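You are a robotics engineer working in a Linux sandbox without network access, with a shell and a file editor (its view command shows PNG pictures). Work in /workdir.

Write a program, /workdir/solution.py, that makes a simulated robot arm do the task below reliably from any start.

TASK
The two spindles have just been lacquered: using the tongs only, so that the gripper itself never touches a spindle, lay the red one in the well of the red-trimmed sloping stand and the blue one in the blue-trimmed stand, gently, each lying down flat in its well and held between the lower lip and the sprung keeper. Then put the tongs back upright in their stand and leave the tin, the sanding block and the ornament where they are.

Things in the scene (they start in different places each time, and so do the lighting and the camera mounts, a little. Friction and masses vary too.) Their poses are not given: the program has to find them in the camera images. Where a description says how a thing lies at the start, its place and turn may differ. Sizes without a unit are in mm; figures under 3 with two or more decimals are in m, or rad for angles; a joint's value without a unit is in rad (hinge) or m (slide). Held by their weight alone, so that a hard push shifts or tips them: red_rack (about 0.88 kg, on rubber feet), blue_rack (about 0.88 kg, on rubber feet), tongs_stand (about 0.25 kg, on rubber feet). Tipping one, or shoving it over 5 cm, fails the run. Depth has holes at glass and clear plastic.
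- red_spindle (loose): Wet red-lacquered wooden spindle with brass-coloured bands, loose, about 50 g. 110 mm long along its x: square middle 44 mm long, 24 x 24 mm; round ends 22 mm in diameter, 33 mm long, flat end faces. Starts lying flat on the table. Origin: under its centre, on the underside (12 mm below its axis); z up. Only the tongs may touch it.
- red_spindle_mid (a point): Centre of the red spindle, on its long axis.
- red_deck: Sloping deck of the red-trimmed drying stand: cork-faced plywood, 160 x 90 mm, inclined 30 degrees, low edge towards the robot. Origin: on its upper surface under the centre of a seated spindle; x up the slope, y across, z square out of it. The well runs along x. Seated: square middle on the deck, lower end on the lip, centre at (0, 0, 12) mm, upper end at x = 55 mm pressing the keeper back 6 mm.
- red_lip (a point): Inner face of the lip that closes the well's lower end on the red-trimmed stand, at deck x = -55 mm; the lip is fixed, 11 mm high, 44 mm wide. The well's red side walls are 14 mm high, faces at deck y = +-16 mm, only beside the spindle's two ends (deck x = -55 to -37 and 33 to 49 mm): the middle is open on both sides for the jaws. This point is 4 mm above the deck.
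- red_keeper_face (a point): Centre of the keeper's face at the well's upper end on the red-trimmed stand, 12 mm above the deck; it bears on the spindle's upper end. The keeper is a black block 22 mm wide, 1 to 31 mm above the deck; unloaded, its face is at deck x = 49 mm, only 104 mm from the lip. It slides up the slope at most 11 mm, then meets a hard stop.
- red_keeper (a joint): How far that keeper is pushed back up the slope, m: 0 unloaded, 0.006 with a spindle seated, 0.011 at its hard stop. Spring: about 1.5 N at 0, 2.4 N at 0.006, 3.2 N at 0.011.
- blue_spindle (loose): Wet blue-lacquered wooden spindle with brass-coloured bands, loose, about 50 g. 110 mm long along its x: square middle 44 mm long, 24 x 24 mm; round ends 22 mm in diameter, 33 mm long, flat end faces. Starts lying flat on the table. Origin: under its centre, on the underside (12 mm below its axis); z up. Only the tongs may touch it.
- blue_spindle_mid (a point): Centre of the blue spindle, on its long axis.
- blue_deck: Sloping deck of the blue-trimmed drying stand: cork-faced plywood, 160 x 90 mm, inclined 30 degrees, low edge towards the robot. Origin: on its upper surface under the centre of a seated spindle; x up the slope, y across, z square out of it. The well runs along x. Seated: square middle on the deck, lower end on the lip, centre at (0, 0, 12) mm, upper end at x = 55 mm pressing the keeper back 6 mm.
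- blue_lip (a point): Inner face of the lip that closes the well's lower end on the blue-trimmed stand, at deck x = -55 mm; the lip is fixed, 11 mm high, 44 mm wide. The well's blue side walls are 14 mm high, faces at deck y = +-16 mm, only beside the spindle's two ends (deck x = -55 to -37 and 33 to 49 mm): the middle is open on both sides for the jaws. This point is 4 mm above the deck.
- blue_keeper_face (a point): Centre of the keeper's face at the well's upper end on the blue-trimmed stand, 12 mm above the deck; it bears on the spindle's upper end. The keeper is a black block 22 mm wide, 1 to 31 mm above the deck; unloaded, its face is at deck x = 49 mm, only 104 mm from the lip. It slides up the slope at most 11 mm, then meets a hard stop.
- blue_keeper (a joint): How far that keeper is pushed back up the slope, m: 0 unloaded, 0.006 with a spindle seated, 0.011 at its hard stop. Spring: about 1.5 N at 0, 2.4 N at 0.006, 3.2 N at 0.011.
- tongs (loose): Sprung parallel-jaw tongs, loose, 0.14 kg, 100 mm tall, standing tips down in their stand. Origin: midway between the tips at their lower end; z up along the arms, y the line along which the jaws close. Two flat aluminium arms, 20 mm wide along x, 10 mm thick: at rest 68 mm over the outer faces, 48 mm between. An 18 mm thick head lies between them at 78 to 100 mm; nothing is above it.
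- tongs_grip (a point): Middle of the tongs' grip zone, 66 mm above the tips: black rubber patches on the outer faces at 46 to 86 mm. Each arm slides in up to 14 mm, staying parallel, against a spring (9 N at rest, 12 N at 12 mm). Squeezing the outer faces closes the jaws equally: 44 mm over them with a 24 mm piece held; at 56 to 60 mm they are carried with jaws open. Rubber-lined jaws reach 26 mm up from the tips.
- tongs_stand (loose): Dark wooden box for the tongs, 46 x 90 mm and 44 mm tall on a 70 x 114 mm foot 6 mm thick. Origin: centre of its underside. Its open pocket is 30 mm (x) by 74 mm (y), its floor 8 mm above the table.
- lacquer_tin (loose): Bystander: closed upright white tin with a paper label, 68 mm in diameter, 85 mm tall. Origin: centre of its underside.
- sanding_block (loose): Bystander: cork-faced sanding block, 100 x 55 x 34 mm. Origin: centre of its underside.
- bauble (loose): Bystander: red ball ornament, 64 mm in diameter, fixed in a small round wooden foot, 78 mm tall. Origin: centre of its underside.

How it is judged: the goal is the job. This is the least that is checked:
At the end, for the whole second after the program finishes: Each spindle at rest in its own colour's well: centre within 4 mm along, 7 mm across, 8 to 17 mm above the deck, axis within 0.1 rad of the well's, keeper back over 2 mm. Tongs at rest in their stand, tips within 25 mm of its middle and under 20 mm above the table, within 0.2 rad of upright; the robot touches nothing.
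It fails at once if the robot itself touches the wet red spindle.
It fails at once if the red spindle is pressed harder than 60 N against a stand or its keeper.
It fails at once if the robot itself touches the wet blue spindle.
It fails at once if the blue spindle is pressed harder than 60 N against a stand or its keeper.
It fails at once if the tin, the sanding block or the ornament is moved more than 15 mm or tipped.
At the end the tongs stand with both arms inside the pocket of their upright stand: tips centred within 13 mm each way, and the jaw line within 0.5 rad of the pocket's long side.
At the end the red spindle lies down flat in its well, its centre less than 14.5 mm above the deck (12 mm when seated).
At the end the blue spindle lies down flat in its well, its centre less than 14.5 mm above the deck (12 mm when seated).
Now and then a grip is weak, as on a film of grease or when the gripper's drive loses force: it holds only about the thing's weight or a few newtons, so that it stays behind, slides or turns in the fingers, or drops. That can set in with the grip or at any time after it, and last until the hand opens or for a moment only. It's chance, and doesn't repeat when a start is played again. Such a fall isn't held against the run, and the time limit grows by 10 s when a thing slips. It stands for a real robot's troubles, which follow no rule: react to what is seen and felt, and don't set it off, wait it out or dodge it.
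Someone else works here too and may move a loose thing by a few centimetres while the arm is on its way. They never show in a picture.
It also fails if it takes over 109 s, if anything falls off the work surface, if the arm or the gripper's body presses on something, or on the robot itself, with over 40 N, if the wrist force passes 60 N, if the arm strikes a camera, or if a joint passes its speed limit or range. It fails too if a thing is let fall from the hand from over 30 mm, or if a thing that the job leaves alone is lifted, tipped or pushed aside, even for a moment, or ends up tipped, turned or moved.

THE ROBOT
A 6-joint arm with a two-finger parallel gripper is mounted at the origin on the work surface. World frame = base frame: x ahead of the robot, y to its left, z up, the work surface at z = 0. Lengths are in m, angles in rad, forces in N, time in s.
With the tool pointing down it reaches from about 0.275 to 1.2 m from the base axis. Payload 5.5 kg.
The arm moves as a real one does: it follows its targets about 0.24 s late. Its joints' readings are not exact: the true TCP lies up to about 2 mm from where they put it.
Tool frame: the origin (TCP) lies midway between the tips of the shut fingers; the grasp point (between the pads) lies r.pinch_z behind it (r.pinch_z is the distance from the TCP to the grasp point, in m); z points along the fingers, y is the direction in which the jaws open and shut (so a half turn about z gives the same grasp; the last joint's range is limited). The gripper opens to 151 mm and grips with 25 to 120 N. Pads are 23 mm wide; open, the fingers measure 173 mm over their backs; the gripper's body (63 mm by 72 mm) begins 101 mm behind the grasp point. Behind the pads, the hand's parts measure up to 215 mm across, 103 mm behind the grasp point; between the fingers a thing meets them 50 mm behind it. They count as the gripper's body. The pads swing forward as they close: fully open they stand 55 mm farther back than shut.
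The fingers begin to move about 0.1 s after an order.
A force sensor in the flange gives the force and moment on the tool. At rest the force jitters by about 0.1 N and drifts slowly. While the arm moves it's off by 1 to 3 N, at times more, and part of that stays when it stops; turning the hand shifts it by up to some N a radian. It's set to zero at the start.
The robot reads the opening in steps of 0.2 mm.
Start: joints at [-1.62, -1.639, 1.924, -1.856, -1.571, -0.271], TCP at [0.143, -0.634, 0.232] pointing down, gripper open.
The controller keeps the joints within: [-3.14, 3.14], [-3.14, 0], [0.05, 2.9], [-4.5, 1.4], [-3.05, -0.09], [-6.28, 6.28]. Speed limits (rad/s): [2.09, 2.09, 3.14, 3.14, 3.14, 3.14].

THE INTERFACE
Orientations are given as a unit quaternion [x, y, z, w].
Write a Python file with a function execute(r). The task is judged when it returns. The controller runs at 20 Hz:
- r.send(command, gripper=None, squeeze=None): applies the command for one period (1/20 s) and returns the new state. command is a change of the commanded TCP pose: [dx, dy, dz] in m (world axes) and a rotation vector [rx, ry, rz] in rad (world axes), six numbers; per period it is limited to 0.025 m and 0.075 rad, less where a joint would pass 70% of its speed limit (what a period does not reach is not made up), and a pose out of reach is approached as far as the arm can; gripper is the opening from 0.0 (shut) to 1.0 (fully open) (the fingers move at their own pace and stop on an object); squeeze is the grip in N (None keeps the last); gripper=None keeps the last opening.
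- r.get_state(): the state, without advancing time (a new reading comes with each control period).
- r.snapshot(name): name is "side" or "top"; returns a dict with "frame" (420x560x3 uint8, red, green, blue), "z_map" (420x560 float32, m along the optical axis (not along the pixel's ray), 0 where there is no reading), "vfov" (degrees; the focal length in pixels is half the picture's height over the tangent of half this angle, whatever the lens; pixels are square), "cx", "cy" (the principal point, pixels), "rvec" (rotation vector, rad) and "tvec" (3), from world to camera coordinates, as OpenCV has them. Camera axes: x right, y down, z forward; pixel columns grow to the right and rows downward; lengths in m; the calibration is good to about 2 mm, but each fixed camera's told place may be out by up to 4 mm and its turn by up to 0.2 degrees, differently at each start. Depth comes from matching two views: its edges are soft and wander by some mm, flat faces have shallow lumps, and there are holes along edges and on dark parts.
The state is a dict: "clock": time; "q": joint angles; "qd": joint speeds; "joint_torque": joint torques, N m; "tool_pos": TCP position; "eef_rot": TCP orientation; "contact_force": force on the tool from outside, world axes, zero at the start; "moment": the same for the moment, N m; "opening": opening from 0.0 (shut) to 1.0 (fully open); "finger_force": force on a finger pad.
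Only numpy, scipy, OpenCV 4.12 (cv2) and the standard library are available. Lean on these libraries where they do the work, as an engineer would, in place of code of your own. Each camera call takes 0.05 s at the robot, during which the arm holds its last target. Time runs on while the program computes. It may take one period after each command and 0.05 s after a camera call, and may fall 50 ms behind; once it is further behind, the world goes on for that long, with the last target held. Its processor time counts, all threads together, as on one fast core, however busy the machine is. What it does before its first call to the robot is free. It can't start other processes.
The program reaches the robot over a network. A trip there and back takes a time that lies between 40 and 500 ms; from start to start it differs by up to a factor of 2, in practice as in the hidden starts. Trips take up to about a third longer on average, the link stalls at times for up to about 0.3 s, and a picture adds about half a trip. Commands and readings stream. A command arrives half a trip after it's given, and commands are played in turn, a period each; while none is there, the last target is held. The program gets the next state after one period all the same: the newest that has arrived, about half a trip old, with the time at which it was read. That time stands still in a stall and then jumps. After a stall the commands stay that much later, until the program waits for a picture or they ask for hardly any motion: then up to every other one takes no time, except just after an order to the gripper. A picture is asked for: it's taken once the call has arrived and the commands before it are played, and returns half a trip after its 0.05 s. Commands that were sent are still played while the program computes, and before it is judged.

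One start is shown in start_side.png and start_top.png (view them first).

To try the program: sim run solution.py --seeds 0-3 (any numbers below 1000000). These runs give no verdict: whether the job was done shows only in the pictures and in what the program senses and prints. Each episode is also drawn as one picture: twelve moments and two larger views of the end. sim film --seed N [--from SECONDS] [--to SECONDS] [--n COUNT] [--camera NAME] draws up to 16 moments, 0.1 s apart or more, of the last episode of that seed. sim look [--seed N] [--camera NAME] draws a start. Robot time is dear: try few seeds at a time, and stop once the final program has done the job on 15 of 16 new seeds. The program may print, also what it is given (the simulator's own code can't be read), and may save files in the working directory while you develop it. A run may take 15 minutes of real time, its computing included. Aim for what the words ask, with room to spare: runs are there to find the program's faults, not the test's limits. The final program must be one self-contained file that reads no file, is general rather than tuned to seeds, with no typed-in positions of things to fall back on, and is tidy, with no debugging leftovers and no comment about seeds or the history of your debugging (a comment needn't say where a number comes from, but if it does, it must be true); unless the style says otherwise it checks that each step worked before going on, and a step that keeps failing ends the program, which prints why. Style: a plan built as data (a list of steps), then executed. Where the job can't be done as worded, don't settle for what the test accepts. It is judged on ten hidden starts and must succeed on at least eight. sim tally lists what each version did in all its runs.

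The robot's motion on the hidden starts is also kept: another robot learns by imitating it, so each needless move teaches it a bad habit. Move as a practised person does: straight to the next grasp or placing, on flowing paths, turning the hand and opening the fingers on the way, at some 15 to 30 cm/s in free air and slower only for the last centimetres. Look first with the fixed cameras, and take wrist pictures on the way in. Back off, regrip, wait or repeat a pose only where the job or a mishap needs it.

View /workdir/start_side.png

View /workdir/start_top.png

```bash
cd /workdir; ls -la; sim --help; sim run --help; nproc; python3 -V; python3 -c "import matplotlib; print(matplotlib.__version__)"
```

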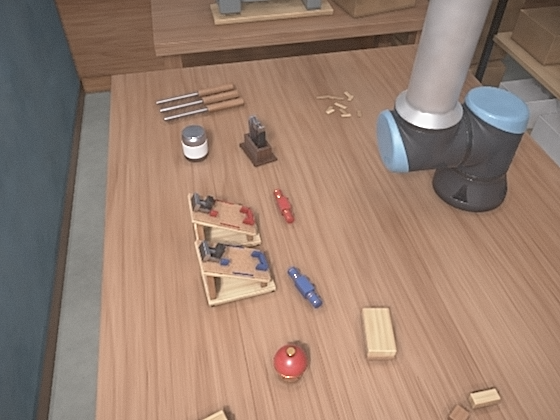

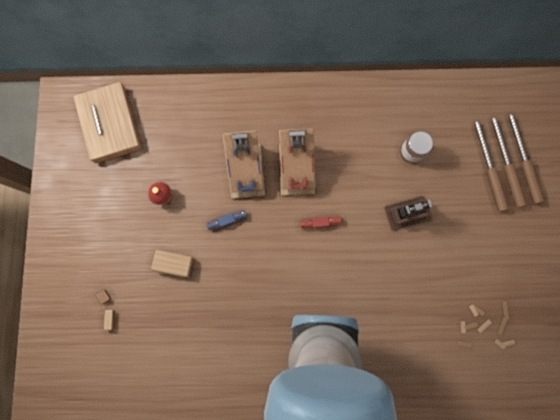

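```text
total 620
drwxr-xr-x  3 agent agent   4096 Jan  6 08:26 .
drwxr-xr-x 23 root  root    4096 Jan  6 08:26 ..
drwxr-xr-x  2 agent agent   4096 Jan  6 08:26 pics
-rw-r--r--  1 agent agent 325000 Jan  1  1970 start_side.png
-rw-r--r--  1 agent agent 294337 Jan  1  1970 start_top.png
usage: sim [-h] {run,look,film,tally} ...

positional arguments:
  {run,look,film,tally}

options:
  -h, --help            show this help message and exit
usage: sim run [-h] [--seeds SEEDS] [--film] program

positional arguments:
  program

options:
  -h, --help     show this help message and exit
  --seeds SEEDS
  --film
4
Python 3.13.15
Traceback (most recent call last):
  File "<string>", line 1, in <module>
    import matplotlib; print(matplotlib.__version__)
    ^^^^^^^^^^^^^^^^^
ModuleNotFoundError: No module named 'matplotlib'
```

```bash
cd /workdir; sim look --help; sim film --help; sim tally --help; for s in 0 1 2; do sim look --seed $s; done; ls pics
```

```text
usage: sim look [-h] [--seed SEED] [--camera CAMERA]

options:
  -h, --help       show this help message and exit
  --seed SEED
  --camera CAMERA
usage: sim film [-h] [--seed SEED] [--from START] [--to STOP] [--n N]
                [--camera CAMERA]

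options:
  -h, --help       show this help message and exit
  --seed SEED
  --from START
  --to STOP
  --n N
  --camera CAMERA
usage: sim tally [-h] [program]

positional arguments:
  program

options:
  -h, --help  show this help message and exit
picture: /workdir/pics/look_1.png
picture: /workdir/pics/look_2.png
picture: /workdir/pics/look_3.png
look_1.png
look_2.png
look_3.png
```

View /workdir/pics/look_1.png

View /workdir/pics/look_2.png

View /workdir/pics/look_3.png

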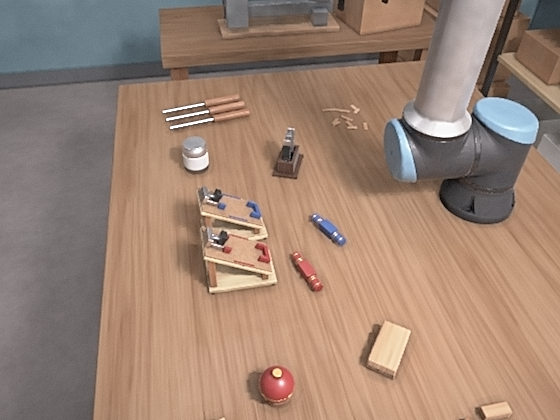

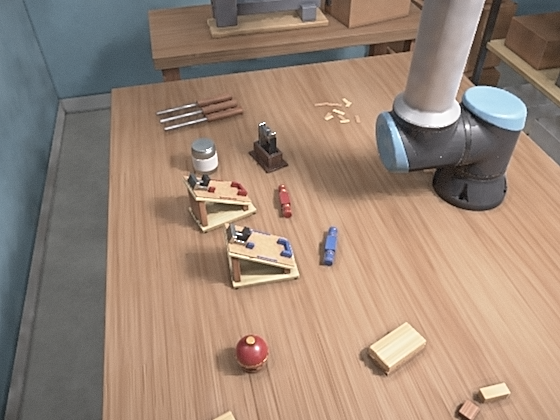

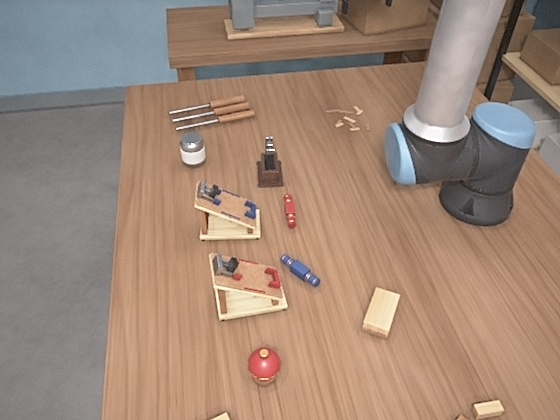

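```bash
cd /workdir; mkdir -p data; cat > grab.py <<'E'
import pickle, time, os
import numpy as np
def execute(r):
    s=r.get_state(); print(s, r.pinch_z, [a for a in dir(r) if not a.startswith('_')])
    out={'state':s,'shots':[]}
    for n in ['top','side','top','side']:
        d=r.snapshot(n); d['name']=n; out['shots'].append(d); print(n, r.get_state()['clock'])
    n=len(os.listdir('data'))
    while os.path.exists('data/g%d_%d.pkl'%(n,os.getpid())): n+=1
    fn='data/g%d_%d.pkl'%(n,os.getpid()); print(fn)
    pickle.dump(out,open(fn,'wb'))
E
time sim run grab.py --seeds 0-7; ls data pics
```

```text
seed 0: ran (2.74 s)
  peaks (forces smoothed over 0.04 s; joint_speed as a share of its limit): {'wrist_N': 0.04, 'joint_speed': 0.0}
  printed:
    {'clock': 0.0, 'q': array([-1.62000173, -1.63870071,  1.92420299, -1.85629926, -1.57080022,
           -0.27100446]), 'qd': array([ 1.17659271e-03, -6.03177698e-04, -1.51599245e-03, -1.36473144e-03,
           -1.29077855e-03,  7.93106050e-05]), 'joint_torque': array([ 2.38066988e-02, -4.02535984e+01, -4.71730117e+01, -4.56018699e+00,
           -9.72516215e-03,  1.32345769e-02]), 'tool_pos': array([ 0.14298328, -0.63409314,  0.23200923]), 'eef_rot': array([ 7.81020155e-01, -6.24505819e-01, -1.38617108e-06,  1.40291991e-06]), 'contact_force': array([0., 0., 0.]), 'moment': array([-3.06280665e-05, -4.30946680e-04,  2.60684128e-04]), 'finger_force': 0.0, 'opening': 1.0005172413793104} 0.018 ['Unreachable', 'get_state', 'pinch_z', 'send', 'snapshot']
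    top 0.2583
    side 0.625
    top 0.975
    side 1.3333
    data/g2_1029.pkl
seed 1: ran (2.5 s)
  peaks (forces smoothed over 0.04 s; joint_speed as a share of its limit): {'wrist_N': 0.04, 'joint_speed': 0.0}
  printed:
    {'clock': 0.0, 'q': array([-1.61999969, -1.63869883,  1.92420014, -1.8563013 , -1.57079964,
           -0.27099905]), 'qd': array([-0.00037682,  0.00049187, -0.00118468, -0.0005233 ,  0.0030319 ,
            0.00203937]), 'joint_torque': array([ 3.09044560e-02, -4.02965185e+01, -4.71568122e+01, -4.55532624e+00,
            2.64434291e-02,  3.06221409e-02]), 'tool_pos': array([ 0.14298469, -0.63409536,  0.2320102 ]), 'eef_rot': array([ 7.81019104e-01, -6.24507132e-01, -2.70427304e-07,  2.45510568e-06]), 'contact_force': array([0., 0., 0.]), 'moment': array([0.00499492, 0.00332975, 0.00188214]), 'finger_force': 0.0, 'opening': 1.0005172413793104} 0.018 ['Unreachable', 'get_state', 'pinch_z', 'send', 'snapshot']
    top 0.2167
    side 0.5167
    top 0.8083
    side 1.1167
    data/g0_1033.pkl
seed 2: ran (2.13 s)
  peaks (forces smoothed over 0.04 s; joint_speed as a share of its limit): {'wrist_N': 0.04, 'joint_speed': 0.0}
  printed:
    {'clock': 0.0, 'q': array([-1.61999693, -1.63869876,  1.92420145, -1.85629945, -1.57080186,
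           -0.27099741]), 'qd': array([-0.00065696, -0.00091065,  0.00216208,  0.00038068,  0.00194343,
           -0.00157246]), 'joint_torque': array([ 2.39242805e-02, -4.03253698e+01, -4.71742908e+01, -4.56083949e+00,
           -6.75523561e-03, -2.34346898e-02]), 'tool_pos': array([ 0.14298562, -0.63409345,  0.23200906]), 'eef_rot': array([ 7.81019452e-01, -6.24506698e-01, -2.11713488e-06,  1.79701407e-06]), 'contact_force': array([0., 0., 0.]), 'moment': array([-7.66776441e-05,  7.25652323e-04,  5.47209665e-04]), 'finger_force': 0.0, 'opening': 1.0005172413793104} 0.018 ['Unreachable', 'get_state', 'pinch_z', 'send', 'snapshot']
    top 0.1583
    side 0.3667
    top 0.575
    side 0.7833
    data/g1_1036.pkl
seed 3: ran (2.53 s)
  peaks (forces smoothed over 0.04 s; joint_speed as a share of its limit): {'wrist_N': 0.04, 'joint_speed': 0.0}
  printed:
    {'clock': 0.0, 'q': array([-1.61999892, -1.63869913,  1.92419941, -1.85629968, -1.57079689,
           -0.27100013]), 'qd': array([-0.0010269 ,  0.00121826,  0.00097942,  0.00082785,  0.00013851,
           -0.00104493]), 'joint_torque': array([-3.47017409e-03, -4.03738430e+01, -4.71816646e+01, -4.52411893e+00,
            8.69000169e-03, -4.55146293e-03]), 'tool_pos': array([ 0.14298629, -0.63409505,  0.23201068]), 'eef_rot': array([ 7.81019681e-01, -6.24506412e-01,  6.73181336e-07,  1.41186167e-06]), 'contact_force': array([0., 0., 0.]), 'moment': array([-0.00393222,  0.00061589,  0.00299763]), 'finger_force': 0.0, 'opening': 1.0005172413793104} 0.018 ['Unreachable', 'get_state', 'pinch_z', 'send', 'snapshot']
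    top 0.2167
    side 0.5167
    top 0.8333
    side 1.1417
    data/g3_1035.pkl
seed 4: ran (2.33 s)
  peaks (forces smoothed over 0.04 s; joint_speed as a share of its limit): {'wrist_N': 0.04, 'joint_speed': 0.0}
  printed:
    {'clock': 0.0, 'q': array([-1.6199992 , -1.63869875,  1.92420088, -1.85629805, -1.57079921,
           -0.27100027]), 'qd': array([-1.92235389e-04,  6.27822087e-04,  9.46311205e-05, -1.43252062e-03,
           -4.54526086e-04,  6.13660254e-04]), 'joint_torque': array([ 1.82161765e-02, -4.03507653e+01, -4.71818112e+01, -4.54785976e+00,
           -3.60266560e-02, -1.77686427e-02]), 'tool_pos': array([ 0.14298525, -0.63409359,  0.23200927]), 'eef_rot': array([ 7.81019635e-01, -6.24506469e-01, -1.29010490e-06,  6.78413010e-07]), 'contact_force': array([0., 0., 0.]), 'moment': array([ 0.00069755, -0.00130464,  0.00610508]), 'finger_force': 0.0, 'opening': 1.0005172413793104} 0.018 ['Unreachable', 'get_state', 'pinch_z', 'send', 'snapshot']
    top 0.1917
    side 0.45
    top 0.7083
    side 0.9583
    data/g4_1827.pkl
seed 5: ran (2.44 s)
  peaks (forces smoothed over 0.04 s; joint_speed as a share of its limit): {'wrist_N': 0.04, 'joint_speed': 0.0}
  printed:
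    {'clock': 0.0, 'q': array([-1.61999876, -1.63870091,  1.92420034, -1.8563028 , -1.57079882,
           -0.27100284]), 'qd': array([ 6.63681442e-04,  2.46665110e-03, -3.61585567e-04, -2.43477494e-03,
            1.27461656e-03,  4.39910179e-05]), 'joint_torque': array([ 2.14537082e-02, -4.04107537e+01, -4.72145947e+01, -4.53277393e+00,
           -4.48113913e-02,  1.53804510e-02]), 'tool_pos': array([ 0.14298558, -0.63409562,  0.23201155]), 'eef_rot': array([ 7.81020575e-01, -6.24505294e-01,  1.04946914e-06,  3.58738372e-06]), 'contact_force': array([0., 0., 0.]), 'moment': array([-0.00587548, -0.00206647, -0.00050126]), 'finger_force': 0.0, 'opening': 1.0005172413793104} 0.018 ['Unreachable', 'get_state', 'pinch_z', 'send', 'snapshot']
    top 0.2083
    side 0.5
    top 0.7833
    side 1.0667
    data/g6_1830.pkl
seed 6: ran (2.38 s)
  peaks (forces smoothed over 0.04 s; joint_speed as a share of its limit): {'wrist_N': 0.04, 'joint_speed': 0.0}
  printed:
    {'clock': 0.0, 'q': array([-1.62000191, -1.63870125,  1.92420027, -1.85630056, -1.57080254,
           -0.27099777]), 'qd': array([-0.0011611 ,  0.00203264,  0.00089907, -0.00160989, -0.00013738,
            0.00078125]), 'joint_torque': array([ 8.03837135e-03, -4.03542199e+01, -4.71764564e+01, -4.51718703e+00,
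            2.45691923e-02,  1.47781314e-02]), 'tool_pos': array([ 0.14298214, -0.63409513,  0.23201154]), 'eef_rot': array([ 7.81018007e-01, -6.24508505e-01, -9.93778480e-07,  3.93339022e-06]), 'contact_force': array([0., 0., 0.]), 'moment': array([ 0.00072672, -0.00393196,  0.00271123]), 'finger_force': 0.0, 'opening': 1.0005172413793104} 0.018 ['Unreachable', 'get_state', 'pinch_z', 'send', 'snapshot']
    top 0.1917
    side 0.4667
    top 0.7333
    side 0.95
    data/g5_1833.pkl
seed 7: ran (2.25 s)
  peaks (forces smoothed over 0.04 s; joint_speed as a share of its limit): {'wrist_N': 0.04, 'joint_speed': 0.0}
  printed:
    {'clock': 0.0, 'q': array([-1.62000117, -1.63869868,  1.92419983, -1.85630359, -1.5707992 ,
           -0.27100218]), 'qd': array([-0.0008425 ,  0.00018074,  0.00085227, -0.00022751,  0.00244495,
           -0.00121918]), 'joint_torque': array([ 1.73662895e-02, -4.03173174e+01, -4.72029856e+01, -4.48597262e+00,
           -3.18347547e-02, -4.53758302e-02]), 'tool_pos': array([ 0.14298387, -0.63409667,  0.23201058]), 'eef_rot': array([ 7.81019618e-01, -6.24506490e-01,  6.22750829e-07,  3.31396712e-06]), 'contact_force': array([0., 0., 0.]), 'moment': array([ 0.00463352, -0.00161505, -0.00427815]), 'finger_force': 0.0, 'opening': 1.0005172413793104} 0.018 ['Unreachable', 'get_state', 'pinch_z', 'send', 'snapshot']
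    top 0.1833
    side 0.4083
    top 0.65
    side 0.8917
    data/g7_1836.pkl
8 run
data:
g0_1033.pkl
g1_1036.pkl
g2_1029.pkl
g3_1035.pkl
g4_1827.pkl
g5_1833.pkl
g6_1830.pkl
g7_1836.pkl

pics:
look_1.png
look_2.png
look_3.png

real	0m8.774s
user	0m0.025s
sys	0m0.004s
```

```bash
cd /workdir/data; mv g2_1029.pkl s0.pkl; mv g0_1033.pkl s1.pkl; mv g1_1036.pkl s2.pkl; mv g3_1035.pkl s3.pkl; mv g4_1827.pkl s4.pkl; mv g6_1830.pkl s5.pkl; mv g5_1833.pkl s6.pkl; mv g7_1836.pkl s7.pkl; cd ..; cat > v.py <<'E'
import pickle,cv2,numpy as np
def load(s): return pickle.load(open(f'data/s{s}.pkl','rb'))
def cloud(d):
    h,w=d['z_map'].shape; f=h/2/np.tan(np.radians(d['vfov'])/2)
    u,v=np.meshgrid(np.arange(w),np.arange(h)); z=d['z_map']
    P=np.stack([(u-d['cx'])/f*z,(v-d['cy'])/f*z,z],-1)
    R=cv2.Rodrigues(np.array(d['rvec'],float))[0]
    return (P-np.ravel(d['tvec']))@R
if __name__=='__main__':
  for s in range(3):
    for d in load(s)['shots'][:2]:
        R=cv2.Rodrigues(np.array(d['rvec'],float))[0]
        print(d['name'],d['vfov'],d['cx'],d['cy'],-R.T@np.ravel(d['tvec']),R[2], list(d))
  ims=[cv2.resize(load(s)['shots'][0]['frame'][80:300,130:470,::-1],None,fx=2,fy=2,interpolation=cv2.INTER_CUBIC) for s in range(8)]
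  cv2.imwrite('pics/t.png',np.vstack([np.hstack(ims[i:i+2]) for i in range(0,8,2)]))
  for k,(nm,box) in enumerate([('top',(110,270,190,460)),('side',(100,330,150,400))]):
    d=load(0)['shots'][k]; P=cloud(d)
    a=d['frame'][box[0]:box[1],box[2]:box[3],::-1]
    z=cv2.applyColorMap(np.clip((P[...,2]+.01)/.16*255,0,255).astype(np.uint8),cv2.COLORMAP_TURBO); z[d['z_map']==0]=0
    z=z[box[0]:box[1],box[2]:box[3]]
    cv2.imwrite(f'pics/{nm}.png',(np.vstack if k==0 else np.hstack)([cv2.resize(a,None,fx=5-k,fy=5-k,interpolation=cv2.INTER_CUBIC),cv2.resize(z,None,fx=5-k,fy=5-k,interpolation=0)]))
E
python3 v.py
```

View /workdir/pics/t.png

View /workdir/pics/top.png

View /workdir/pics/side.png

```text
top 50.208369907082144 280.64128860881334 208.82661988171066 [0.30700351 0.05916801 1.20688276] [ 0.21106702 -0.00298489 -0.97746703] ['frame', 'z_map', 'vfov', 'cx', 'cy', 'rvec', 'tvec', 'name']
side 45.763239660899025 275.98329351363657 212.99126257002897 [0.72156028 0.87644466 0.86624556] [-0.14979968 -0.71815492 -0.67956866] ['frame', 'z_map', 'vfov', 'cx', 'cy', 'rvec', 'tvec', 'name']
top 50.208369907082144 280.64128860881334 208.82661988171066 [0.29197104 0.06898558 1.22953015] [ 2.18640659e-01 -5.70427181e-04 -9.75805276e-01] ['frame', 'z_map', 'vfov', 'cx', 'cy', 'rvec', 'tvec', 'name']
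side 45.763239660899025 275.98329351363657 212.99126257002897 [0.72107118 0.89098146 0.88042355] [-0.15132746 -0.71232806 -0.68533841] ['frame', 'z_map', 'vfov', 'cx', 'cy', 'rvec', 'tvec', 'name']
top 50.208369907082144 280.64128860881334 208.82661988171066 [0.30164715 0.08689735 1.23260505] [ 0.21335245 -0.02503962 -0.97665437] ['frame', 'z_map', 'vfov', 'cx', 'cy', 'rvec', 'tvec', 'name']
side 45.763239660899025 275.98329351363657 212.99126257002897 [0.71679132 0.89368061 0.90182646] [-0.12958006 -0.71308041 -0.68900315] ['frame', 'z_map', 'vfov', 'cx', 'cy', 'rvec', 'tvec', 'name']
```

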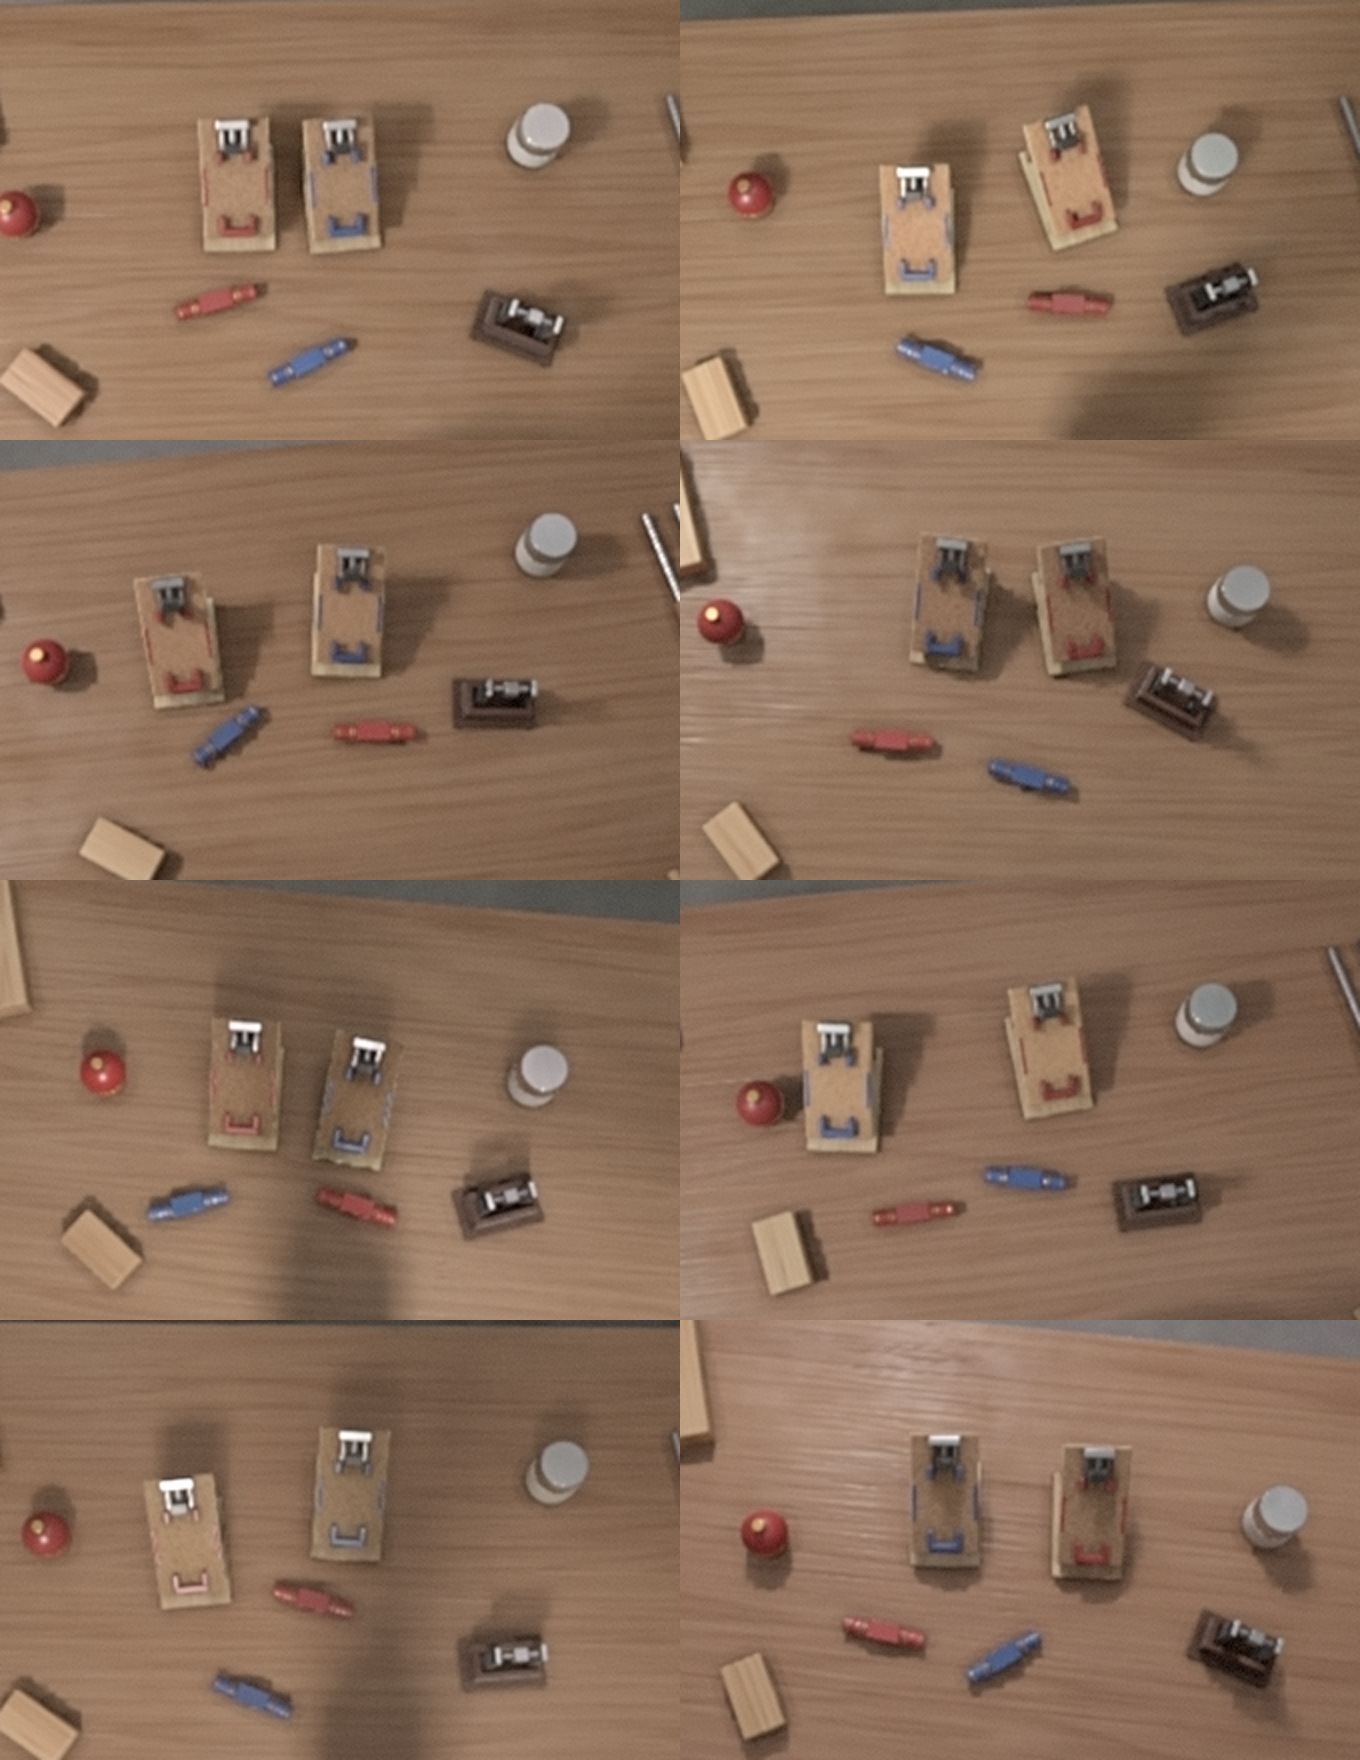

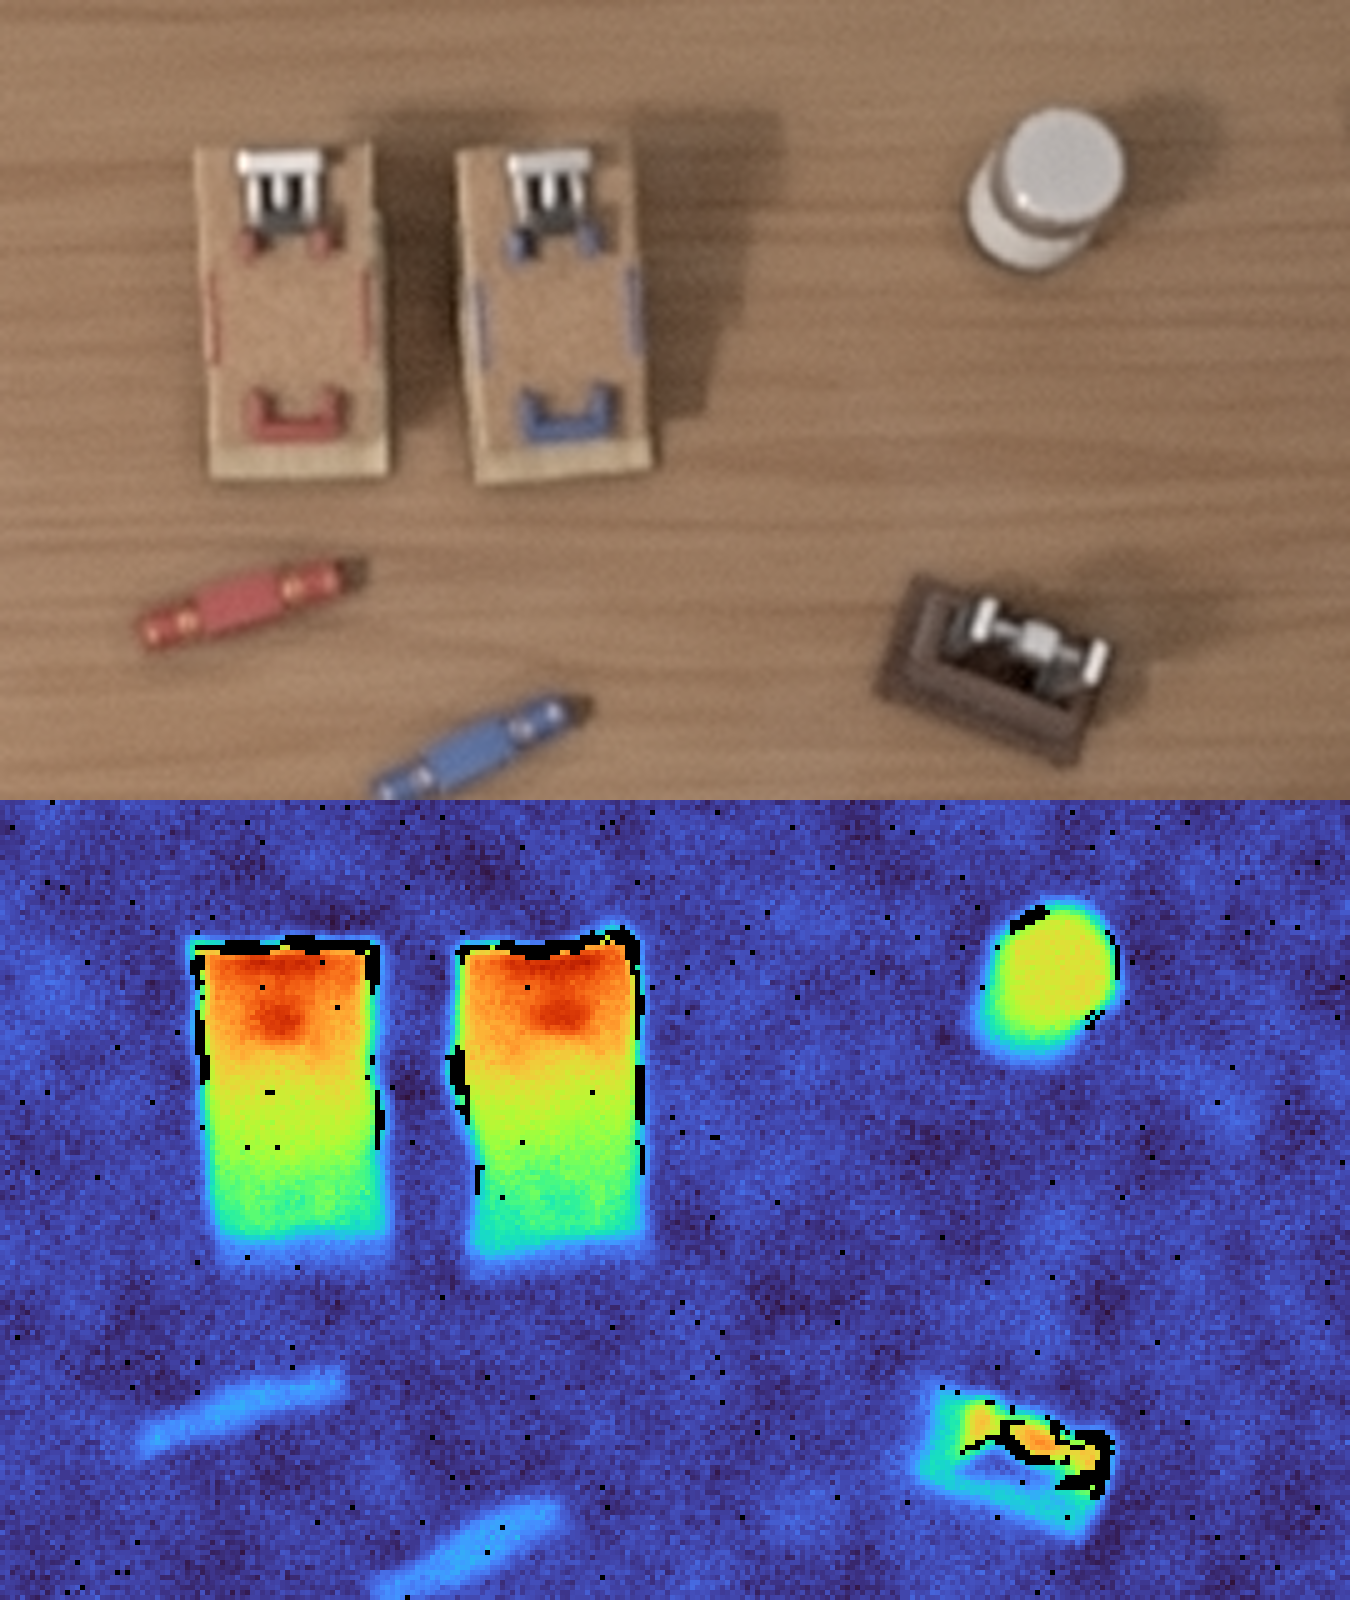

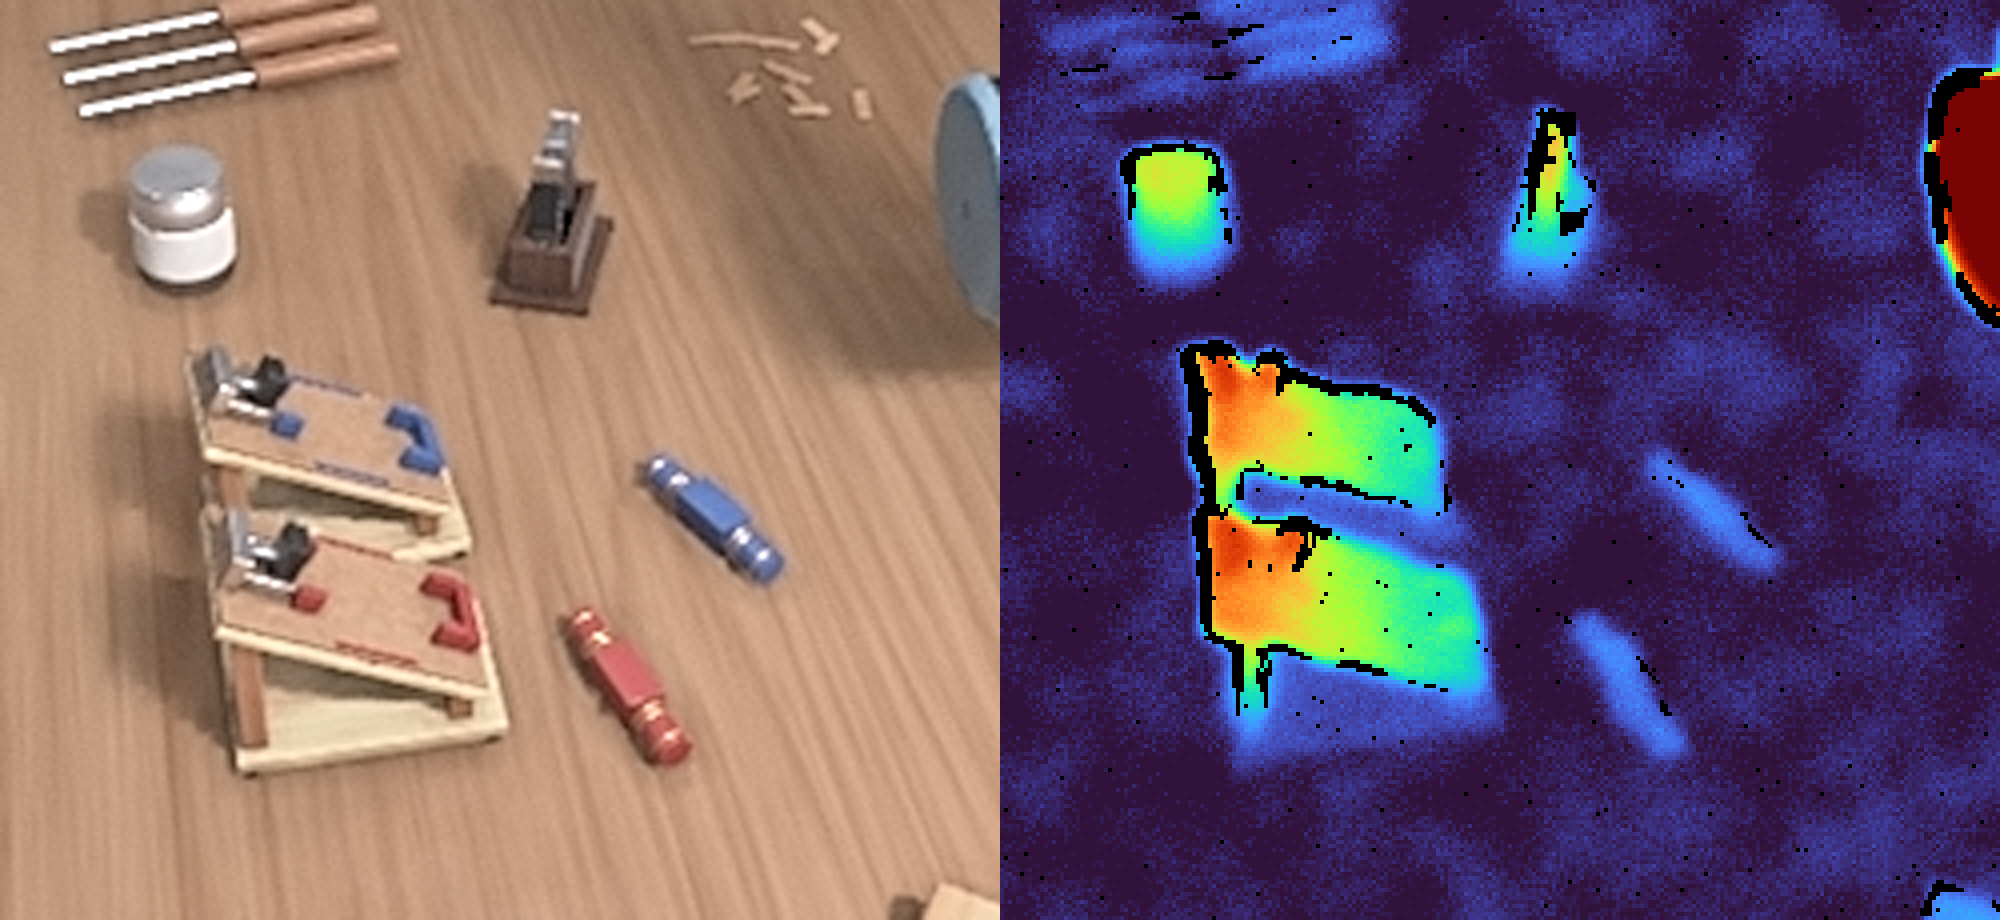

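```bash
cd /workdir; cat > v2.py <<'E'
from v import *
ims=[cv2.resize(load(s)['shots'][1]['frame'][100:330,170:370,::-1],None,fx=2.5,fy=2.5,interpolation=cv2.INTER_CUBIC) for s in range(8)]
cv2.imwrite('pics/t.png',np.vstack([np.hstack(ims[i:i+4]) for i in range(0,8,4)]))
rows=[]
for k in (0,1):
  row=[]
  for s in range(8):
    d=load(s)['shots'][k];P=cloud(d); g=d['frame'].astype(int).sum(2)
    m=(g<230)&(P[...,2]>.02)&(P[...,2]<.11)&(P[...,1]<-.12)&(P[...,1]>-.45)&(P[...,0]>.4)&(P[...,0]<.66)&(d['z_map']>0)
    v,u=np.nonzero(m);v=int(np.median(v));u=int(np.median(u)); print(np.median(P[m],0))
    row.append(cv2.resize(d['frame'][v-35:v+30,u-30:u+30,::-1],None,fx=7,fy=7,interpolation=cv2.INTER_CUBIC))
  rows+= [np.hstack(row[:4]),np.hstack(row[4:])]
cv2.imwrite('pics/t2.png',np.vstack(rows))
E
python3 v2.py; sim look --seed 0 --camera x
```

View /workdir/pics/t.png

View /workdir/pics/t2.png

```text
[ 0.46249205 -0.24149204  0.03647373]
[ 0.49541923 -0.23595553  0.03228401]
[ 0.52675935 -0.20734307  0.03616772]
[ 0.53892158 -0.17500486  0.03536104]
[ 0.49317263 -0.19144718  0.04379809]
[ 0.43766434 -0.16760389  0.03593391]
[ 0.45792854 -0.19741416  0.03738723]
[ 0.49470322 -0.26712977  0.03430613]
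[ 0.47030031 -0.21209539  0.04034023]
[ 0.49902957 -0.25629368  0.03952962]
[ 0.53988045 -0.18956636  0.04908957]
[ 0.54047005 -0.17099891  0.05007432]
[ 0.50890687 -0.19273433  0.03181983]
[ 0.45137749 -0.17789347  0.04127064]
[ 0.46236807 -0.18305741  0.04188587]
[ 0.50947243 -0.25277669  0.04771938]
refused: cameras: side, top
```

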